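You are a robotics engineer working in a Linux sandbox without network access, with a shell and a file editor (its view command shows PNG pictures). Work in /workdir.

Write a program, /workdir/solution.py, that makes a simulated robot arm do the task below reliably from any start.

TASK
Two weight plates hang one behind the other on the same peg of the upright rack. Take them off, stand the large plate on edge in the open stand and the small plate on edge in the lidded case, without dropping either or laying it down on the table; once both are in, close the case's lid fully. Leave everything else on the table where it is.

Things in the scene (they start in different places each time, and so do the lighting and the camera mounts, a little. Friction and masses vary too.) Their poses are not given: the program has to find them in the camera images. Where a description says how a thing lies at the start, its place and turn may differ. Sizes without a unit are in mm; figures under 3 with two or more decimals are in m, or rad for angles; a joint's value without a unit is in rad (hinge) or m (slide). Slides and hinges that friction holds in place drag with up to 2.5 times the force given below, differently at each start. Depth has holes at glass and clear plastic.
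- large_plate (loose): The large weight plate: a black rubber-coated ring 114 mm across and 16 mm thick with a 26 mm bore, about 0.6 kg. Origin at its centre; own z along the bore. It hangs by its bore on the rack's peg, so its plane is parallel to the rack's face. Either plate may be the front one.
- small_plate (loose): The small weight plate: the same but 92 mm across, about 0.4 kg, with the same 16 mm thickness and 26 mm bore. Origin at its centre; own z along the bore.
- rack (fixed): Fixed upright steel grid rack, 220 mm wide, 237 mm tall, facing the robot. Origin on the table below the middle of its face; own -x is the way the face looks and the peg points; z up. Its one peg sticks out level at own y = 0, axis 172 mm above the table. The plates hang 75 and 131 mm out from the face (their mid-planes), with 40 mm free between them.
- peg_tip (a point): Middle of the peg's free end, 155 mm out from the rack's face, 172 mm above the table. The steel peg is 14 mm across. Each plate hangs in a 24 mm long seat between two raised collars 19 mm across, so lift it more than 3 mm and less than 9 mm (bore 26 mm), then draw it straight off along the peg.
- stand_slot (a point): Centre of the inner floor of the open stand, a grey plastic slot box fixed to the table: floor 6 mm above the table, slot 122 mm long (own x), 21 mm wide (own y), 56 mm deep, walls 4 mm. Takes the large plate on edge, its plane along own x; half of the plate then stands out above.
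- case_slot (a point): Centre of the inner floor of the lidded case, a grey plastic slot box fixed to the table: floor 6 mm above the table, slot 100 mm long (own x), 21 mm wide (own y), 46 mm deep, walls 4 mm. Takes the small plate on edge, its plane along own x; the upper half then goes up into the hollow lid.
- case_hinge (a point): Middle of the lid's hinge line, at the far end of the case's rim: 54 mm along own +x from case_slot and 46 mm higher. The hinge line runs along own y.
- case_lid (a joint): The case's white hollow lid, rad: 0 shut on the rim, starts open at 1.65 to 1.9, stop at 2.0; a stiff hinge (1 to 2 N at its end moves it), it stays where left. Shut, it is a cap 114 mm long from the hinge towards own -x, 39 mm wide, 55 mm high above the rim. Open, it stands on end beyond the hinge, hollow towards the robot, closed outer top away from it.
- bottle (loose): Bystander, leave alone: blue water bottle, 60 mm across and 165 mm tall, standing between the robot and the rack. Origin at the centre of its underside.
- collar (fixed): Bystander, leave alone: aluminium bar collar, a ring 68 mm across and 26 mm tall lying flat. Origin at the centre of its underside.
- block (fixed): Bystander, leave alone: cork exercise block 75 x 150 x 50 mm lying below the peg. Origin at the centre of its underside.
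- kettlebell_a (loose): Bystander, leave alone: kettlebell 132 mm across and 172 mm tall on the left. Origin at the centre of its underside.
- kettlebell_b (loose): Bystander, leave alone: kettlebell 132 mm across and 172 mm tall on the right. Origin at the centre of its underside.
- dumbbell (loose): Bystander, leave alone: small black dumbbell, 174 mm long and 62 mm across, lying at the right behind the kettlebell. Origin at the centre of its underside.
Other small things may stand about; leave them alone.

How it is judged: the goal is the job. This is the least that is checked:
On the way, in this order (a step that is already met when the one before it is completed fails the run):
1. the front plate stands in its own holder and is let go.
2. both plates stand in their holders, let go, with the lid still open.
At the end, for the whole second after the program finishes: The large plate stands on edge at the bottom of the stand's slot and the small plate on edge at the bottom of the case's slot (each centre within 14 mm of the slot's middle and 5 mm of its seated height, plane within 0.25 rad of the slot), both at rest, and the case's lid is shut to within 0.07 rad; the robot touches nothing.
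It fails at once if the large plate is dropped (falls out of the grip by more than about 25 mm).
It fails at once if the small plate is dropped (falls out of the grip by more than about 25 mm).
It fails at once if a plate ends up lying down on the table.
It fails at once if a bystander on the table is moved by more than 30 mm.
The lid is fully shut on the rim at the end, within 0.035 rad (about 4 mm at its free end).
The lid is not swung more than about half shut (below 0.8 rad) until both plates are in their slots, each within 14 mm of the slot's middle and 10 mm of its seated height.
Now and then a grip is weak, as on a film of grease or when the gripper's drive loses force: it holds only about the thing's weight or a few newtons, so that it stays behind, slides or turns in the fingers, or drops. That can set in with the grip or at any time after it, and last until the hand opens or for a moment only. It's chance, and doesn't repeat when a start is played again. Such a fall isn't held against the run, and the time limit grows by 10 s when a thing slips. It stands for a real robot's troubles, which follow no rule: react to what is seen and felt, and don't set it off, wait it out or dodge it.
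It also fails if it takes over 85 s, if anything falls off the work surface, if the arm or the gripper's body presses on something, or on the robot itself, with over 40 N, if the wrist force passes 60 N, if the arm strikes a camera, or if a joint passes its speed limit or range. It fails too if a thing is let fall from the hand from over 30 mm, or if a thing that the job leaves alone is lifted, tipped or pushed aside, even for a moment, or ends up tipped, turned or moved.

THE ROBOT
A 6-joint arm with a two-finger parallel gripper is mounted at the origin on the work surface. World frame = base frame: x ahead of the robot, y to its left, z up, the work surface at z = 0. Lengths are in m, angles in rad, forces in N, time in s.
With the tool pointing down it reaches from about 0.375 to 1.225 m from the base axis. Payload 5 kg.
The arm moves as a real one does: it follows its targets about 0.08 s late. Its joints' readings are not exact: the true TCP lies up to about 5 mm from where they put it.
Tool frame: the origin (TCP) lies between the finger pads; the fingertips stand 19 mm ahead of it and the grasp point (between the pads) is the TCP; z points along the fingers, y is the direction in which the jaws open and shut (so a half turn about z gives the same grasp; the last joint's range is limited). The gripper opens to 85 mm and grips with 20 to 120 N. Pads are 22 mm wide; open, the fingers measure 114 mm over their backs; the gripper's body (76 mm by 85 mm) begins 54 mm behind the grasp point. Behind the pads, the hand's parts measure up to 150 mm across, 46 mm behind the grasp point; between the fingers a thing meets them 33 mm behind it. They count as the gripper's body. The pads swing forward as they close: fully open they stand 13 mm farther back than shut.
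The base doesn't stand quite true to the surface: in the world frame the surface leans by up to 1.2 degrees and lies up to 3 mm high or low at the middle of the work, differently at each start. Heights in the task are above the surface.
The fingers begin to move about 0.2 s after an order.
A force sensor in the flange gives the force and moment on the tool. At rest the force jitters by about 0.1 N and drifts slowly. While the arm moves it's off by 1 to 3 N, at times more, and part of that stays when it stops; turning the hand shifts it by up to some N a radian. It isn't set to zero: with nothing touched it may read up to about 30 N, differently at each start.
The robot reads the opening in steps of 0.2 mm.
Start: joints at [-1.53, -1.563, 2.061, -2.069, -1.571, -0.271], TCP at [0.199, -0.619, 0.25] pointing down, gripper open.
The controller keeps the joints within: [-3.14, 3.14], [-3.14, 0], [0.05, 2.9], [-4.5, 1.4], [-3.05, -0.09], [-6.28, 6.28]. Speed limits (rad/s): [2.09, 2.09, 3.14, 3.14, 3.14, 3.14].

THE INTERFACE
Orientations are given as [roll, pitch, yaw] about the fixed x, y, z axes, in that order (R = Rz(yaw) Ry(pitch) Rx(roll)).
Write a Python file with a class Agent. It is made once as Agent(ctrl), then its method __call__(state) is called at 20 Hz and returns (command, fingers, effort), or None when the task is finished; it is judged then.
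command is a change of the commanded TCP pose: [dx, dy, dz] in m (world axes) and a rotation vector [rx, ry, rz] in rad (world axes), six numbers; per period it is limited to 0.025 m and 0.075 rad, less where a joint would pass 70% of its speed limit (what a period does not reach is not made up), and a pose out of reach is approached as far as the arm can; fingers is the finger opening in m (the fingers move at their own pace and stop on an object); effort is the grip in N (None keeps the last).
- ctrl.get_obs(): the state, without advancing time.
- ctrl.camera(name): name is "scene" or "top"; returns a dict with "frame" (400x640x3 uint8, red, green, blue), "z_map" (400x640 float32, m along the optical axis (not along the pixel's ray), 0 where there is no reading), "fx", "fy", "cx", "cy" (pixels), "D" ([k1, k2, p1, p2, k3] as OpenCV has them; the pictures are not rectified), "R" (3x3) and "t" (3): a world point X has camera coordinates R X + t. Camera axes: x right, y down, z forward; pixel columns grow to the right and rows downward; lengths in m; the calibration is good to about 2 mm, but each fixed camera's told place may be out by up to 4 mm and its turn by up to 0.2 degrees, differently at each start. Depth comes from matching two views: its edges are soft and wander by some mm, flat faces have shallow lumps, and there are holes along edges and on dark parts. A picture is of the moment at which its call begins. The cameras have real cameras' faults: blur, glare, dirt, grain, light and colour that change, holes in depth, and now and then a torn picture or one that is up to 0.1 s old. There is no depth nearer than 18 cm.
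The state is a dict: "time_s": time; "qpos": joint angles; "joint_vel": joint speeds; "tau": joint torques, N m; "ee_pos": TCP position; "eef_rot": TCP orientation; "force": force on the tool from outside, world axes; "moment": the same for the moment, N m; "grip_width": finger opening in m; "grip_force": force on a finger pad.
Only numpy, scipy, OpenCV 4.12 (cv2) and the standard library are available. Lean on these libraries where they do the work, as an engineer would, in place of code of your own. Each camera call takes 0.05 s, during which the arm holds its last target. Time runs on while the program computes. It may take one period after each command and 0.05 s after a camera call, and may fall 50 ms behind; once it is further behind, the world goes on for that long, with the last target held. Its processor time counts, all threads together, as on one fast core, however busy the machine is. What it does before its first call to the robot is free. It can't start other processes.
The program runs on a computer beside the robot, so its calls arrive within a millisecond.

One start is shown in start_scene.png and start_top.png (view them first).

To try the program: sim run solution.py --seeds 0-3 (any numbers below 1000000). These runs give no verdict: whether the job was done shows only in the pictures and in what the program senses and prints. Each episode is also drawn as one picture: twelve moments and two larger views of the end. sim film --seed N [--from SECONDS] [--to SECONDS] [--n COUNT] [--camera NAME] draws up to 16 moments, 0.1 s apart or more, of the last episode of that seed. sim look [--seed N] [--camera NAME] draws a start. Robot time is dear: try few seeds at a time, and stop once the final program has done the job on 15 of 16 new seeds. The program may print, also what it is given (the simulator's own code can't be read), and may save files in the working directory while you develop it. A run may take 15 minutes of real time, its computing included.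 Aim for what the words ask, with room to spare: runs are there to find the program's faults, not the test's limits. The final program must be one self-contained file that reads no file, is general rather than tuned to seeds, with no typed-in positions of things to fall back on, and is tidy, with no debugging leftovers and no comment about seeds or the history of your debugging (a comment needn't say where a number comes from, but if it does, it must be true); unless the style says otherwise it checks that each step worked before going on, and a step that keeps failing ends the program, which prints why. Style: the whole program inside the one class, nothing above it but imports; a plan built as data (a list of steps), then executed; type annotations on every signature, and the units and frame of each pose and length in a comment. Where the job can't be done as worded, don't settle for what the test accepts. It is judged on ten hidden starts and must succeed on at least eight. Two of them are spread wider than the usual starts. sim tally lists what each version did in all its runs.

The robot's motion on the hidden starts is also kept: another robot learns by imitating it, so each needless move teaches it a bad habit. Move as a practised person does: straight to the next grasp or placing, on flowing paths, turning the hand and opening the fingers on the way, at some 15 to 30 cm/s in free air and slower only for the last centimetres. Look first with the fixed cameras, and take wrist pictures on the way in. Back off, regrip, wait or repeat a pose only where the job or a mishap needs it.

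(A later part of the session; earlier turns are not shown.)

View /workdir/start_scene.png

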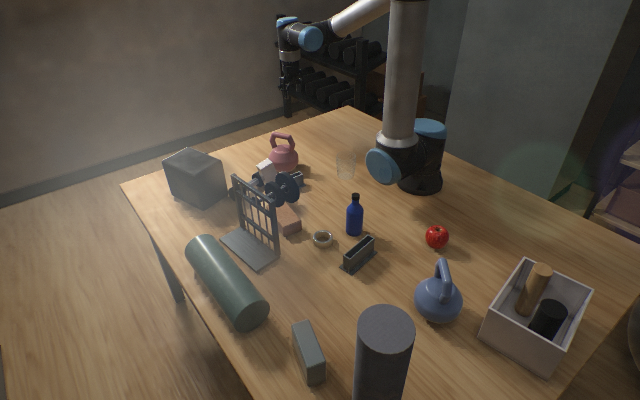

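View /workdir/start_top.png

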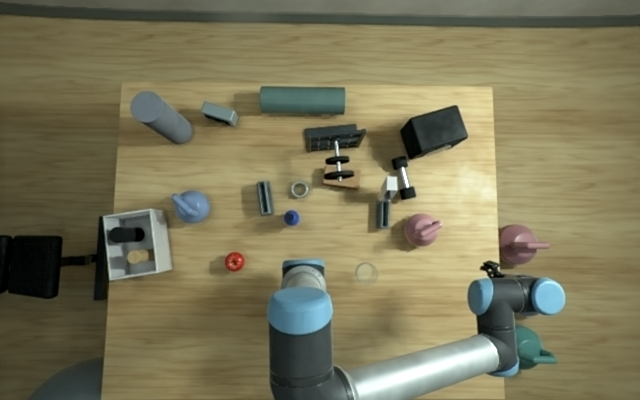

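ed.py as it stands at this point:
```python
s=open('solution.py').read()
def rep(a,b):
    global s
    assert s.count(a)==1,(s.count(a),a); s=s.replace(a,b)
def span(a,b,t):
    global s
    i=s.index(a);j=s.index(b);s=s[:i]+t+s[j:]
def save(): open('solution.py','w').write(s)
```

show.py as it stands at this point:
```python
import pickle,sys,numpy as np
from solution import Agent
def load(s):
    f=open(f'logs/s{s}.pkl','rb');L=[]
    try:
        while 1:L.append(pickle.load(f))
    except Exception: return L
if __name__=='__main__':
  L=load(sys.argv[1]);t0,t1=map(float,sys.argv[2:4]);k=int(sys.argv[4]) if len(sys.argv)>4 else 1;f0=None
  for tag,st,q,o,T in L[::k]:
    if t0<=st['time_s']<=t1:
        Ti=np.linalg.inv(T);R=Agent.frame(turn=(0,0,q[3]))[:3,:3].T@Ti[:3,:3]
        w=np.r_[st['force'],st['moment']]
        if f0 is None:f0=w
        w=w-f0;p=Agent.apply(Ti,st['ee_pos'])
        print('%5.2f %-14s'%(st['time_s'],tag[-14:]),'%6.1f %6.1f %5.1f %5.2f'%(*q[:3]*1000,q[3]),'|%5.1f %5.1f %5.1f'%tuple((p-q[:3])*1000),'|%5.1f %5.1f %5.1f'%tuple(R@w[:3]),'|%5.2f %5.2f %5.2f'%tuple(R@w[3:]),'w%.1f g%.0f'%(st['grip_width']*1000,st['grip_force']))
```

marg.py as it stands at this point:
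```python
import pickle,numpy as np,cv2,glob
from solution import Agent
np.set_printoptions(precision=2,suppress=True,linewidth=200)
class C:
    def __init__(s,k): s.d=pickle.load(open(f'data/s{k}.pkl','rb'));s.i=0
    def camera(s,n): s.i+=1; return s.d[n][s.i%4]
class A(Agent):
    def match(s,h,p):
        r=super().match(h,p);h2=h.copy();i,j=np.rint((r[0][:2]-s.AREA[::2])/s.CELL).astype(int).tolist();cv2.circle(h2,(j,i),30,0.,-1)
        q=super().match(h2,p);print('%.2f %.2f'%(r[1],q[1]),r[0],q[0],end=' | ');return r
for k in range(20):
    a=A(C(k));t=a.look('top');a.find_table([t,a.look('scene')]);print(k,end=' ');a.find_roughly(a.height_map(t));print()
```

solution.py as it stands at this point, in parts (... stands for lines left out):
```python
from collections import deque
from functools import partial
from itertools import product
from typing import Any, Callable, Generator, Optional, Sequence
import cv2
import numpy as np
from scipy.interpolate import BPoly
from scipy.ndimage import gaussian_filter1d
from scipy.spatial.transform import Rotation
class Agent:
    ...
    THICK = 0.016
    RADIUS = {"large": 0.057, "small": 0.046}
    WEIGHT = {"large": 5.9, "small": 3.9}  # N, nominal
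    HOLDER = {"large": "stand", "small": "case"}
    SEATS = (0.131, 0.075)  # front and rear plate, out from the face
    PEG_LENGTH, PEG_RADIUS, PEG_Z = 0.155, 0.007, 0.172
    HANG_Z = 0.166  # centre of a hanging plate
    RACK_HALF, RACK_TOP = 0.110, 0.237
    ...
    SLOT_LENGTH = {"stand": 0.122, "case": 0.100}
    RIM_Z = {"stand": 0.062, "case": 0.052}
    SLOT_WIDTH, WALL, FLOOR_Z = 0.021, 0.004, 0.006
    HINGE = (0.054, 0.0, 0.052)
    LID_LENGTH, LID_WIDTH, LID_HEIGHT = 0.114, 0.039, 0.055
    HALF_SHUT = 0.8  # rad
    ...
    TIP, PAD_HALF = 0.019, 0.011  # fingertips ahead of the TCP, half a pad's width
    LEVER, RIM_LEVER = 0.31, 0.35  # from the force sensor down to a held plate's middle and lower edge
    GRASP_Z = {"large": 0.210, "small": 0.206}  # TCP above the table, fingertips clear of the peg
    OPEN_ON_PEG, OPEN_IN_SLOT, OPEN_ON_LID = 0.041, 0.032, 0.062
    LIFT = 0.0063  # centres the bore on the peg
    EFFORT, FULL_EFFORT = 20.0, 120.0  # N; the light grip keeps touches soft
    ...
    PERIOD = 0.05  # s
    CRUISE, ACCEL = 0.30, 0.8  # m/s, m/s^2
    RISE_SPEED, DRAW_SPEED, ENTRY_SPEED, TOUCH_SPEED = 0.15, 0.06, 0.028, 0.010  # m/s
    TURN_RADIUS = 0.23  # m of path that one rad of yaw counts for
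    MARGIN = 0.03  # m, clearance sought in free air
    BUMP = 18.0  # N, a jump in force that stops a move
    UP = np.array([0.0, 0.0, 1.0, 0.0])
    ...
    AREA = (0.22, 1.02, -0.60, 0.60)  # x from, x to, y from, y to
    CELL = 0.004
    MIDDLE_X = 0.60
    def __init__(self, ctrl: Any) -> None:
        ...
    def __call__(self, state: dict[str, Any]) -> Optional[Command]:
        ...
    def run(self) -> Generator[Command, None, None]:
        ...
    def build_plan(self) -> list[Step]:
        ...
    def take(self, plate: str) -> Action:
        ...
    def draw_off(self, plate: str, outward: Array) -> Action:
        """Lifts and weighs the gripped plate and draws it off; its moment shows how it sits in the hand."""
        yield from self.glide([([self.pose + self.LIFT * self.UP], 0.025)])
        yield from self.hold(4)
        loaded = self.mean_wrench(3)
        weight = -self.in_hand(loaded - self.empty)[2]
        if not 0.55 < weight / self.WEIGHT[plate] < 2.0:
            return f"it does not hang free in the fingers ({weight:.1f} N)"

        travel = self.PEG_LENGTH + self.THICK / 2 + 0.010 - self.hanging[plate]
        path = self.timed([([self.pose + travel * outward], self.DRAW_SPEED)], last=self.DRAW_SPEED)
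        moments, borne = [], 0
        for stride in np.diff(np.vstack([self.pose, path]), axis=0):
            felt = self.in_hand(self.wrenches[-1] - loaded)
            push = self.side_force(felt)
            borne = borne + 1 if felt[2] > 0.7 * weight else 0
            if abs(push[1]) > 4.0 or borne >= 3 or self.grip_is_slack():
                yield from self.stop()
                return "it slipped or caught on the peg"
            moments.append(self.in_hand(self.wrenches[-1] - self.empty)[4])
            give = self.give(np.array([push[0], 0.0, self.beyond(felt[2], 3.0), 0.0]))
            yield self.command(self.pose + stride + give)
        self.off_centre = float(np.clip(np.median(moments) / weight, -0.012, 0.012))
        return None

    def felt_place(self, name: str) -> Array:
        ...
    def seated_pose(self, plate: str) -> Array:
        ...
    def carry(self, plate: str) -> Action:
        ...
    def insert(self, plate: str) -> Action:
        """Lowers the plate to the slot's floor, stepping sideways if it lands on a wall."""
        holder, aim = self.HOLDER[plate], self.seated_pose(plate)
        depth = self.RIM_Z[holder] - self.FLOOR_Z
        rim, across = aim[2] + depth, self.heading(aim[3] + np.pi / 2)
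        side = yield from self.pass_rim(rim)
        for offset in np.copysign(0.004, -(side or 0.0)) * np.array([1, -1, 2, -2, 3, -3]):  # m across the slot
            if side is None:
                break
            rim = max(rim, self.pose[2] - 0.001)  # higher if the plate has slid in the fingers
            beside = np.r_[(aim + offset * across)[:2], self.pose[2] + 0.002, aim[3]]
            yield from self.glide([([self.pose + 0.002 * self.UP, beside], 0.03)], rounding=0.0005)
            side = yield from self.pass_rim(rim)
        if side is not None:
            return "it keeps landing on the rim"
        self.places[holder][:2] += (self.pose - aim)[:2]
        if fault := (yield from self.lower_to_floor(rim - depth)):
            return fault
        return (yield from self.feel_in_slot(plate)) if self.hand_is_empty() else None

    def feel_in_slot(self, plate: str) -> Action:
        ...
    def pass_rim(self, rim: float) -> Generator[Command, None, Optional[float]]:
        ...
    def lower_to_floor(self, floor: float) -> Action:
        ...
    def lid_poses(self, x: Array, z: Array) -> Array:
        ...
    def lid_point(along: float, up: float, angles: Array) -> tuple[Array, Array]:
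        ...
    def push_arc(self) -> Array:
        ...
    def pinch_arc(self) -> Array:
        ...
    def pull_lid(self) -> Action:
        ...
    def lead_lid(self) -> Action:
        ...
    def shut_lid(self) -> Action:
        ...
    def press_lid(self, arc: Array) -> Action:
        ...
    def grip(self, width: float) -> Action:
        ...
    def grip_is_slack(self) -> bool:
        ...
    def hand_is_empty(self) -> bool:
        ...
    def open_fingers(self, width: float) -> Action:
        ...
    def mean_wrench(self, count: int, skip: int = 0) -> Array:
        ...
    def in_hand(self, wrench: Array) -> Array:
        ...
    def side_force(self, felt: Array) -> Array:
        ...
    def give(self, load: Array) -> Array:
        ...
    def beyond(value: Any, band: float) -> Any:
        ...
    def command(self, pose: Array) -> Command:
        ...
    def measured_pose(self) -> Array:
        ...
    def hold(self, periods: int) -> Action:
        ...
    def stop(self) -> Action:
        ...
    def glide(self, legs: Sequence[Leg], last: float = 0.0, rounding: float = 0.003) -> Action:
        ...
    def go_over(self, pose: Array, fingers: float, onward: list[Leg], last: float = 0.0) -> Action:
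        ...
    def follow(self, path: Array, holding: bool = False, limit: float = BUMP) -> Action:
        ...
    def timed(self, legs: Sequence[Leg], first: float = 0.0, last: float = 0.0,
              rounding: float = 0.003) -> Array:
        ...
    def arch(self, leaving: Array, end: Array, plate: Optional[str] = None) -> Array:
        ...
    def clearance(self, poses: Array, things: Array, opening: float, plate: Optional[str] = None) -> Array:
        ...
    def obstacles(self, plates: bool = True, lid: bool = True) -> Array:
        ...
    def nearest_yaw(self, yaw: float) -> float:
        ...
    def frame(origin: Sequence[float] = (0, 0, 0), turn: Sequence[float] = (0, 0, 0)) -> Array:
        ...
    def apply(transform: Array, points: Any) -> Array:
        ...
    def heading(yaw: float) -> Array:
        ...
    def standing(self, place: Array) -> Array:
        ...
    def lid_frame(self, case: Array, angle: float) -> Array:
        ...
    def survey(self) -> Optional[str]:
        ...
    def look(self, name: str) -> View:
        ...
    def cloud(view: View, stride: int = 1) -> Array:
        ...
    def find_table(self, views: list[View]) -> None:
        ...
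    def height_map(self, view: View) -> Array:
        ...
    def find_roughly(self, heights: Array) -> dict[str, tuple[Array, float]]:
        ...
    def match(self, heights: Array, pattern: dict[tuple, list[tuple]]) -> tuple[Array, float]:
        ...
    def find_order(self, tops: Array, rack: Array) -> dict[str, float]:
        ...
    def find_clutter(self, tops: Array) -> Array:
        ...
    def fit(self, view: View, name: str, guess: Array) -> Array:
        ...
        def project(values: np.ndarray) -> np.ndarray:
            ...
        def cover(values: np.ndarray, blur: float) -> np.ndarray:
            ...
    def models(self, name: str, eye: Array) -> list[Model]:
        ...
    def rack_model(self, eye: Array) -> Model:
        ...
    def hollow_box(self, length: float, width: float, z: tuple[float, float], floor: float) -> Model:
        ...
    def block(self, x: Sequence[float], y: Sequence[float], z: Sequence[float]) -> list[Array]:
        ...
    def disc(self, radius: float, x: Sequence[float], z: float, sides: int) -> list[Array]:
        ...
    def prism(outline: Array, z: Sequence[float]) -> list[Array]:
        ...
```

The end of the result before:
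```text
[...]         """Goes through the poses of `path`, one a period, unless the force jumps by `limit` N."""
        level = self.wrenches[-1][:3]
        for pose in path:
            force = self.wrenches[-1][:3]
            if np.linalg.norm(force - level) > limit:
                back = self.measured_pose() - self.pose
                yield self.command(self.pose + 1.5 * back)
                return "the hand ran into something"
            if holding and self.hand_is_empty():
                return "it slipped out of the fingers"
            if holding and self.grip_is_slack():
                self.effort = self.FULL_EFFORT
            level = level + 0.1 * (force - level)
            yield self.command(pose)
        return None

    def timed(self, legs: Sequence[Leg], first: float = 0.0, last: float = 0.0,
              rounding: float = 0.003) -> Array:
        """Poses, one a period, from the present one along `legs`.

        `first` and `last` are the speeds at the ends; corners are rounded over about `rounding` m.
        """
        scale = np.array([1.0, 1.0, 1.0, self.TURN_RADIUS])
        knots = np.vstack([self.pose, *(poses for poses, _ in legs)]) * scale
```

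```bash
cd /workdir; python3 - <<'E'
from ed import *
rep('''        moments, borne = [], 0
''','''        brink = self.pose @ outward + self.PEG_LENGTH - self.THICK / 2 - self.hanging[plate]  # m along `outward`
        moments, borne = [], 0  # N m about the peg; periods for which the peg has borne the plate
''')
rep('''            if abs(push[1]) > 4.0 or borne >= 3 or self.grip_is_slack():
''','''            # Past the brink the plate would fall if let go, so only a snag stops the draw there.
            slipped = (borne >= 3 or self.grip_is_slack()) and self.measured_pose() @ outward < brink
            if slipped or abs(push[1]) > 4.0:
''')
rep('''        self.places[holder][:2] += (self.pose - aim)[:2]
''','''        if not self.hand_is_empty():
            self.places[holder][:2] += (self.pose - aim)[:2]
''')
save()
E
cat > conv.py <<'E'
import pickle,numpy as np
from solution import Agent
np.set_printoptions(precision=1,suppress=True,linewidth=200)
class C:
    def __init__(s,k): s.d=pickle.load(open(f'data/s{k}.pkl','rb'));s.i=0
    def camera(s,n): s.i+=1; return s.d[n][s.i%4]
rng=np.random.default_rng(0);N={};B={}
for s in range(20):
    c=C(s);a=Agent(c);a.state=c.d['state'];assert not a.survey();v=a.look('top');a.find_table([v,a.look('scene')]);R=a.find_roughly(a.height_map(v))
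    for n in R:
        g=np.r_[R[n][0],1.78] if n=='case' else R[n][0];p=a.fit(v,n,g)
        for k in range(8):
            d=rng.uniform(-1,1,3)*(.005,.005,.08);g2=g.copy();g2[:3]+=d
            e=(a.fit(v,n,g2)-p)*1000;N.setdefault(n,[]).append(abs(e[:3]))
            if max(abs(e[:2]))>1.5 or abs(e[2])>25:print(s,n,'start',(g2-p)*1000,'end',e)
for n in N:print(n,np.percentile(N[n],90,axis=0))
E
OPENBLAS_NUM_THREADS=1 python3 conv.py
```

```text
5 stand start [ 6.7 -5.6 44.1] end [1.7 0.6 3.1]
6 rack start [  5.5   3.4 -26.1] end [-0.2  2.1 10.8]
9 case start [  16.5    1.7 -168.4  -30.8] end [  2.2  -0.3  -3.2 -23.4]
15 case start [  0.   -4.4 -96.1 113. ] end [ -1.5  -0.2 -42.6  13.2]
rack [0.2 0.5 3.5]
case [0.7 0.3 3.9]
stand [0.4 0.2 3.2]
```

```bash
cd /workdir; cat > mont.py <<'E'
import re,sys,cv2,numpy as np
P=re.findall(r'seed (\d+) drawn, picture: (\S+)',open(sys.argv[1]).read());T=[]
for s,p in P:
    im=cv2.imread(p)[675:];t=np.hstack([im[70:290,70:480],im[120:340,690:1110]]).copy();cv2.putText(t,s,(5,20),0,.7,(0,0,255),2);T.append(t)
T+=[T[0]*0]*(len(T)%2)
cv2.imwrite(sys.argv[2],cv2.resize(np.vstack([np.hstack(T[i:i+2]) for i in range(0,len(T),2)]),None,fx=1.2,fy=1.2,interpolation=cv2.INTER_CUBIC))
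E
sim run solution.py --seeds 100-107 > f1; grep -v -e printed: -e drawn f1 | sed 's/(forces smoothed.*limit)//'; python3 mont.py f1 m1.png
```

View /workdir/m1.png

```text
seed 100: ran (29.52 s, 0.62 s of it while the program computed)
  peaks : {'wrist_N': 35.02, 'joint_speed': 0.44}
    Both plates are in their holders and the lid is shut.
seed 101: ran (29.64 s, 0.69 s of it while the program computed)
  peaks : {'wrist_N': 18.62, 'joint_speed': 0.46}
    Both plates are in their holders and the lid is shut.
seed 102: ran (28.01 s, 0.66 s of it while the program computed)
  peaks : {'wrist_N': 18.08, 'joint_speed': 0.29}
    Both plates are in their holders and the lid is shut.
seed 103: ran (30.34 s, 0.69 s of it while the program computed)
  peaks : {'wrist_N': 22.05, 'joint_speed': 0.46}
    Both plates are in their holders and the lid is shut.
seed 104: ran (20.88 s, 0.68 s of it while the program computed)
  peaks : {'wrist_N': 12.56, 'joint_speed': 0.34}
    Could not take the large plate off the peg: it slipped or caught on the peg.
    Could not take the large plate off the peg: the fingers stopped at 0 mm.
    Could not take the large plate off the peg: the fingers stopped at 0 mm.
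    Could not take the large plate off the peg: the fingers stopped at 0 mm.
    Could not take the large plate off the peg: the fingers stopped at 0 mm.
    Could not take the large plate off the peg: the fingers stopped at 0 mm.
    Giving up: unable to take the large plate off the peg.
seed 105: ran (28.58 s, 0.78 s of it while the program computed)
  peaks : {'wrist_N': 19.65, 'joint_speed': 0.44}
    Both plates are in their holders and the lid is shut.
seed 106: ran (30.18 s, 0.68 s of it while the program computed)
  peaks : {'wrist_N': 29.83, 'joint_speed': 0.44}
    Could not take the large plate off the peg: it slipped or caught on the peg.
    Both plates are in their holders and the lid is shut.
seed 107: ran (37.25 s, 0.7 s of it while the program computed)
  peaks : {'wrist_N': 22.94, 'joint_speed': 0.46}
    Could not take the large plate off the peg: it does not hang free in the fingers (1.1 N).
    Could not take the large plate off the peg: it slipped or caught on the peg.
    Both plates are in their holders and the lid is shut.
8 run
```

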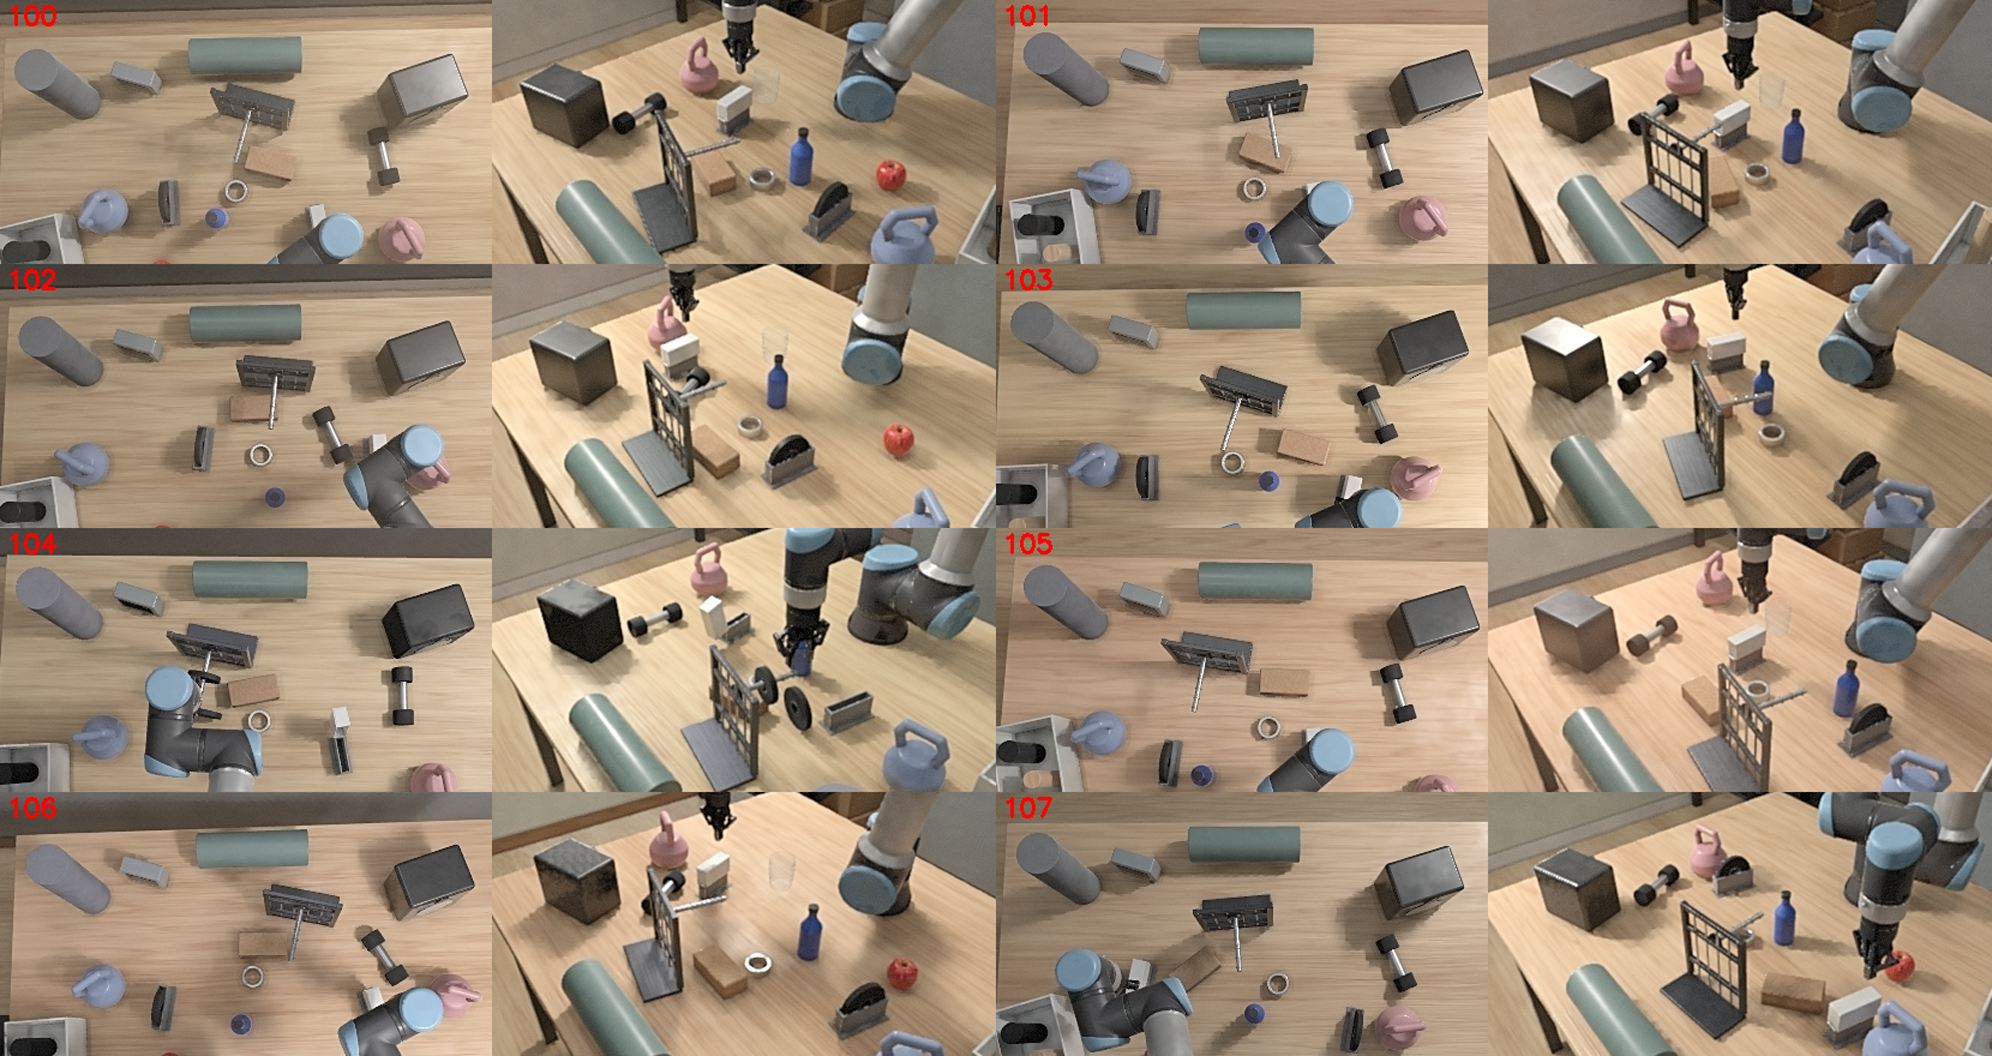

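```bash
cd /workdir; sim film --seed 104 --from 5.7 --to 7.9 --n 12
```

```text
picture: /workdir/pics/part_1_104.png
```

View /workdir/pics/part_1_104.png

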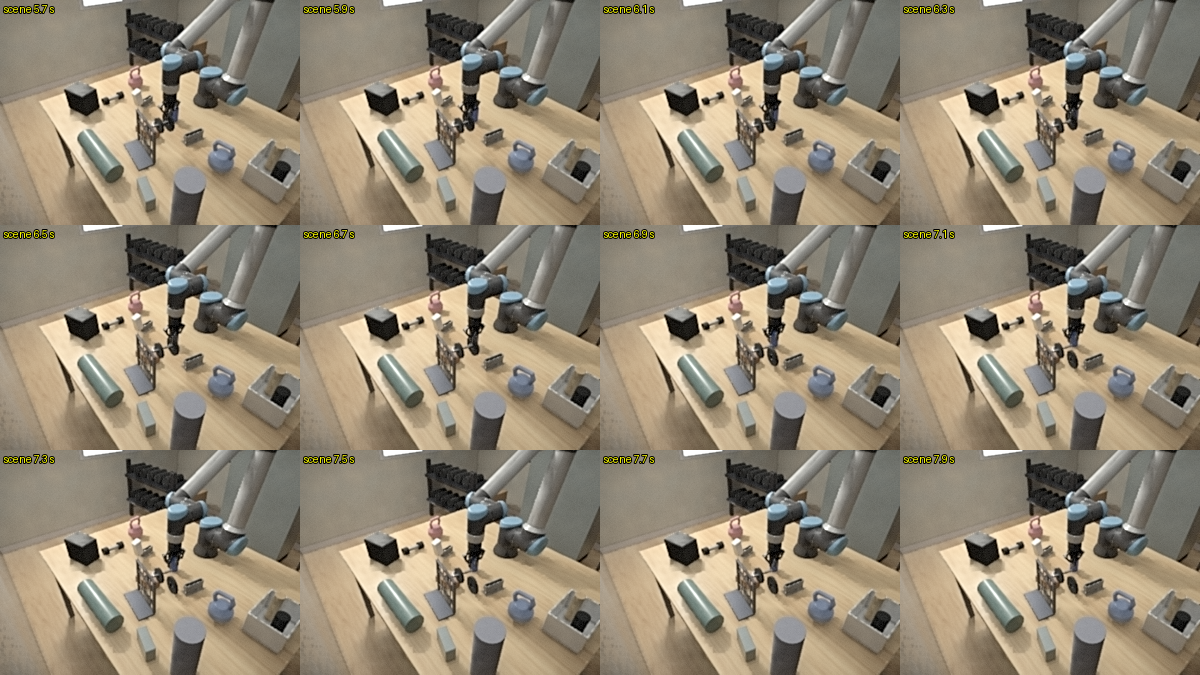

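```bash
cd /workdir; python3 show.py 21 13.9 15.1; echo; python3 show.py 7 5.3 6.4; python3 - <<'E'
import cv2,re,numpy as np
P=dict(re.findall(r'seed (\d+) drawn, picture: (\S+)',open('f1').read()))
a=cv2.imread(P['105'])[675:];b=cv2.imread(P['100'])[675:]
cv2.imwrite('v.png',np.hstack([cv2.resize(x,None,fx=12,fy=12,interpolation=cv2.INTER_CUBIC) for x in(a[235:285,900:965],b[215:265,840:905])]))
E
```

View /workdir/v.png

```text
13.93 take/grip/grip  639.0    3.5 210.0 -1.77 | -0.0  -0.0  -0.0 |  0.0   0.0   0.0 | 0.00  0.00  0.00 w32.2 g0
13.97 take/grip/grip  639.0    3.5 210.0 -1.77 | -0.0  -0.0  -0.0 | -0.1   0.1   0.0 |-0.01 -0.01 -0.01 w29.1 g0
14.03 take/grip/grip  639.0    3.5 210.0 -1.77 | -0.0  -0.0  -0.0 |  0.0  -0.1   0.1 |-0.01 -0.01 -0.00 w26.1 g0
14.07 take/grip/grip  639.0    3.5 210.0 -1.77 | -0.0  -0.0  -0.0 |  0.2  -0.3  -0.1 |-0.01 -0.01 -0.00 w23.1 g0
14.12 take/grip/grip  639.0    3.5 210.0 -1.77 | -0.0  -0.0  -0.0 |  0.1  -0.1  -0.2 |-0.00 -0.01 -0.01 w20.2 g0
14.18 take/grip/grip  639.0    3.5 210.0 -1.77 |  0.0  -0.0   0.0 | -0.2  -0.2  -0.1 |-0.00 -0.01 -0.00 w17.2 g0
14.22 draw_off/glide  639.0    3.5 210.8 -1.77 | -0.0   0.0  -0.8 | -0.0  -1.4   1.7 |-0.44 -0.01  0.00 w15.6 g21
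14.28 draw_off/glide  639.0    3.5 212.0 -1.77 | -0.0   0.0  -1.9 |  0.1  -0.4  -0.6 |-0.09 -0.02 -0.00 w15.6 g21
14.32 draw_off/glide  639.0    3.5 213.1 -1.77 | -0.2   0.1  -2.8 |  0.4  -0.4  -6.5 | 0.01 -0.02 -0.01 w15.6 g20
14.38 draw_off/glide  639.0    3.5 214.3 -1.77 | -0.4   0.1  -3.3 |  0.1  -0.4  -6.9 |-0.03 -0.01  0.01 w15.6 g20
14.43 draw_off/glide  639.0    3.5 215.5 -1.77 | -0.5   0.1  -3.4 |  0.0  -0.6  -6.9 | 0.00 -0.02  0.01 w15.6 g20
14.47 draw_off/glide  639.0    3.5 216.3 -1.77 | -0.4   0.1  -3.0 | -0.3  -0.2  -6.5 | 0.00 -0.03  0.00 w15.6 g20
14.53 /take/draw_off  639.0    3.5 216.3 -1.77 | -0.4   0.1  -1.9 | -0.5  -0.2  -6.3 | 0.00 -0.03  0.01 w15.6 g20
14.57 /take/draw_off  639.0    3.5 216.3 -1.77 | -0.4   0.1  -1.0 | -0.2  -0.5  -5.6 | 0.00 -0.02  0.01 w15.6 g20
14.62 /take/draw_off  639.0    3.5 216.3 -1.77 | -0.3   0.1  -0.6 |  0.1  -0.3  -6.1 | 0.02 -0.03  0.01 w15.6 g20
14.68 /take/draw_off  639.0    3.5 216.3 -1.77 | -0.4   0.1  -0.5 | -0.1  -0.6  -6.5 |-0.00 -0.02  0.01 w15.6 g20
14.72 /take/draw_off  638.0    3.7 216.3 -1.77 |  0.7  -0.1  -0.3 |  0.1  -1.6  -0.3 |-0.35 -0.00  0.01 w15.6 g20
14.78 /take/draw_off  635.4    4.2 216.3 -1.77 |  3.3  -0.7  -0.2 | -0.0  -0.3  -1.6 |-0.03  0.02  0.01 w15.6 g20
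14.82 /draw_off/stop  638.2    3.6 216.2 -1.77 |  0.0   0.0   0.0 | -0.0   4.0  -2.1 | 1.37 -0.00  0.00 w15.6 g20
14.88 e/open_fingers  638.2    3.6 216.2 -1.77 | -1.3   0.3   0.1 | -0.8   0.1  -0.4 | 0.48 -0.05  0.01 w15.6 g20
14.93 e/open_fingers  638.2    3.6 216.2 -1.77 | -0.9   0.2   0.0 | -0.2  -5.1   1.7 |-1.39 -0.02  0.01 w15.6 g20
14.97 e/open_fingers  638.2    3.6 216.2 -1.77 | -0.5   0.1  -0.1 | -0.1  -5.7   1.7 |-1.69 -0.02  0.01 w15.6 g21
15.03 e/open_fingers  638.2    3.6 216.2 -1.77 | -0.4   0.1  -0.2 |  0.2  -6.1   1.8 |-1.73 -0.02  0.02 w15.6 g21
15.07 e/open_fingers  638.2    3.6 216.2 -1.77 | -0.4   0.1  -0.2 |  0.1  -6.0   1.6 |-1.72 -0.03  0.02 w15.6 g21

 5.33 take/grip/grip  570.8   55.8 210.0 -2.02 |  0.0   0.0   0.0 |  0.0   0.0   0.0 | 0.00  0.00  0.00 w23.1 g0
 5.38 take/grip/grip  570.8   55.8 210.0 -2.02 |  0.0   0.0  -0.0 | -0.1   0.0  -0.2 |-0.01 -0.01 -0.01 w20.2 g0
 5.43 take/grip/grip  570.8   55.8 210.0 -2.02 | -0.0   0.0  -0.0 | -0.2   0.1  -0.1 |-0.00 -0.00  0.00 w17.2 g0
 5.48 draw_off/glide  570.8   55.8 210.8 -2.02 |  0.1  -0.0  -0.7 | -0.4   2.6  -1.2 | 0.71  0.09 -0.02 w15.7 g21
 5.53 draw_off/glide  570.8   55.8 212.0 -2.02 |  0.1  -0.0  -1.8 | -0.6   2.1  -2.6 | 0.62  0.14 -0.01 w15.7 g20
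 5.58 draw_off/glide  570.8   55.8 213.2 -2.02 | -0.2   0.0  -2.8 | -0.3  -0.1  -7.5 |-0.03 -0.02 -0.01 w15.7 g20
 5.63 draw_off/glide  570.8   55.8 214.3 -2.02 | -0.4   0.1  -3.3 |  0.1  -0.8  -5.2 |-0.21 -0.03 -0.00 w15.7 g20
 5.68 draw_off/glide  570.8   55.8 215.5 -2.02 | -0.4   0.1  -3.3 |  0.1  -0.2  -4.5 |-0.27  0.02 -0.01 w15.7 g20
 5.73 draw_off/glide  570.8   55.8 216.3 -2.02 | -0.3   0.1  -2.9 | -0.3  -0.8  -3.8 |-0.27  0.02 -0.00 w15.6 g20
 5.78 /take/draw_off  570.8   55.8 216.3 -2.02 | -0.3   0.1  -1.7 |  0.1  -1.2  -3.6 |-0.32  0.03  0.00 w15.6 g20
 5.83 /take/draw_off  570.8   55.8 216.3 -2.02 | -0.3   0.1  -0.8 |  0.1  -1.4  -3.6 |-0.40  0.03 -0.00 w15.6 g20
 5.88 /take/draw_off  570.8   55.8 216.3 -2.02 | -0.3   0.1  -0.4 | -0.5  -1.1  -4.0 |-0.37  0.03 -0.00 w15.6 g20
 5.93 /take/draw_off  570.8   55.8 216.3 -2.02 | -0.3   0.1  -0.3 | -0.3  -0.7  -4.2 |-0.24  0.06 -0.00 w15.6 g20
 5.98 /take/draw_off  569.9   56.3 216.3 -2.02 |  0.6  -0.3  -0.3 | -0.4  -0.5  -4.1 |-0.19  0.08 -0.01 w15.6 g20
 6.03 /take/draw_off  567.5   57.4 216.3 -2.02 |  2.9  -1.4  -0.3 | -0.5   0.7  -4.0 | 0.11  0.11 -0.01 w15.6 g20
 6.08 /take/draw_off  564.9   58.7 216.3 -2.02 |  5.0  -2.5  -0.2 |  0.0   3.2  -4.4 | 0.70  0.02 -0.01 w15.6 g20
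 6.13 /take/draw_off  562.2   60.0 216.3 -2.02 |  6.0  -3.0  -0.2 | -0.1   2.3  -4.0 | 0.60  0.02 -0.01 w15.6 g20
 6.18 /draw_off/stop  566.4   57.9 216.6 -2.02 |  0.0   0.0   0.0 | -0.1  18.1  -4.7 | 5.56 -0.11 -0.04 w15.6 g30
 6.23 e/open_fingers  566.4   57.9 216.6 -2.02 | -1.2   0.6   0.7 | -0.6  21.2  -3.1 | 7.13  0.02 -0.06 w15.6 g42
 6.28 e/open_fingers  566.4   57.9 216.6 -2.02 |  0.0   0.1   1.0 |  0.4  14.3  -1.8 | 4.28 -0.04 -0.04 w15.6 g26
 6.33 e/open_fingers  566.4   57.9 216.6 -2.02 |  0.8  -0.3   0.9 | -0.1   9.9   0.4 | 2.99 -0.03 -0.03 w15.6 g21
 6.38 e/open_fingers  566.4   57.9 216.6 -2.02 |  0.9  -0.4   0.9 |  0.0   9.2   1.5 | 2.81 -0.06 -0.03 w15.6 g21
```

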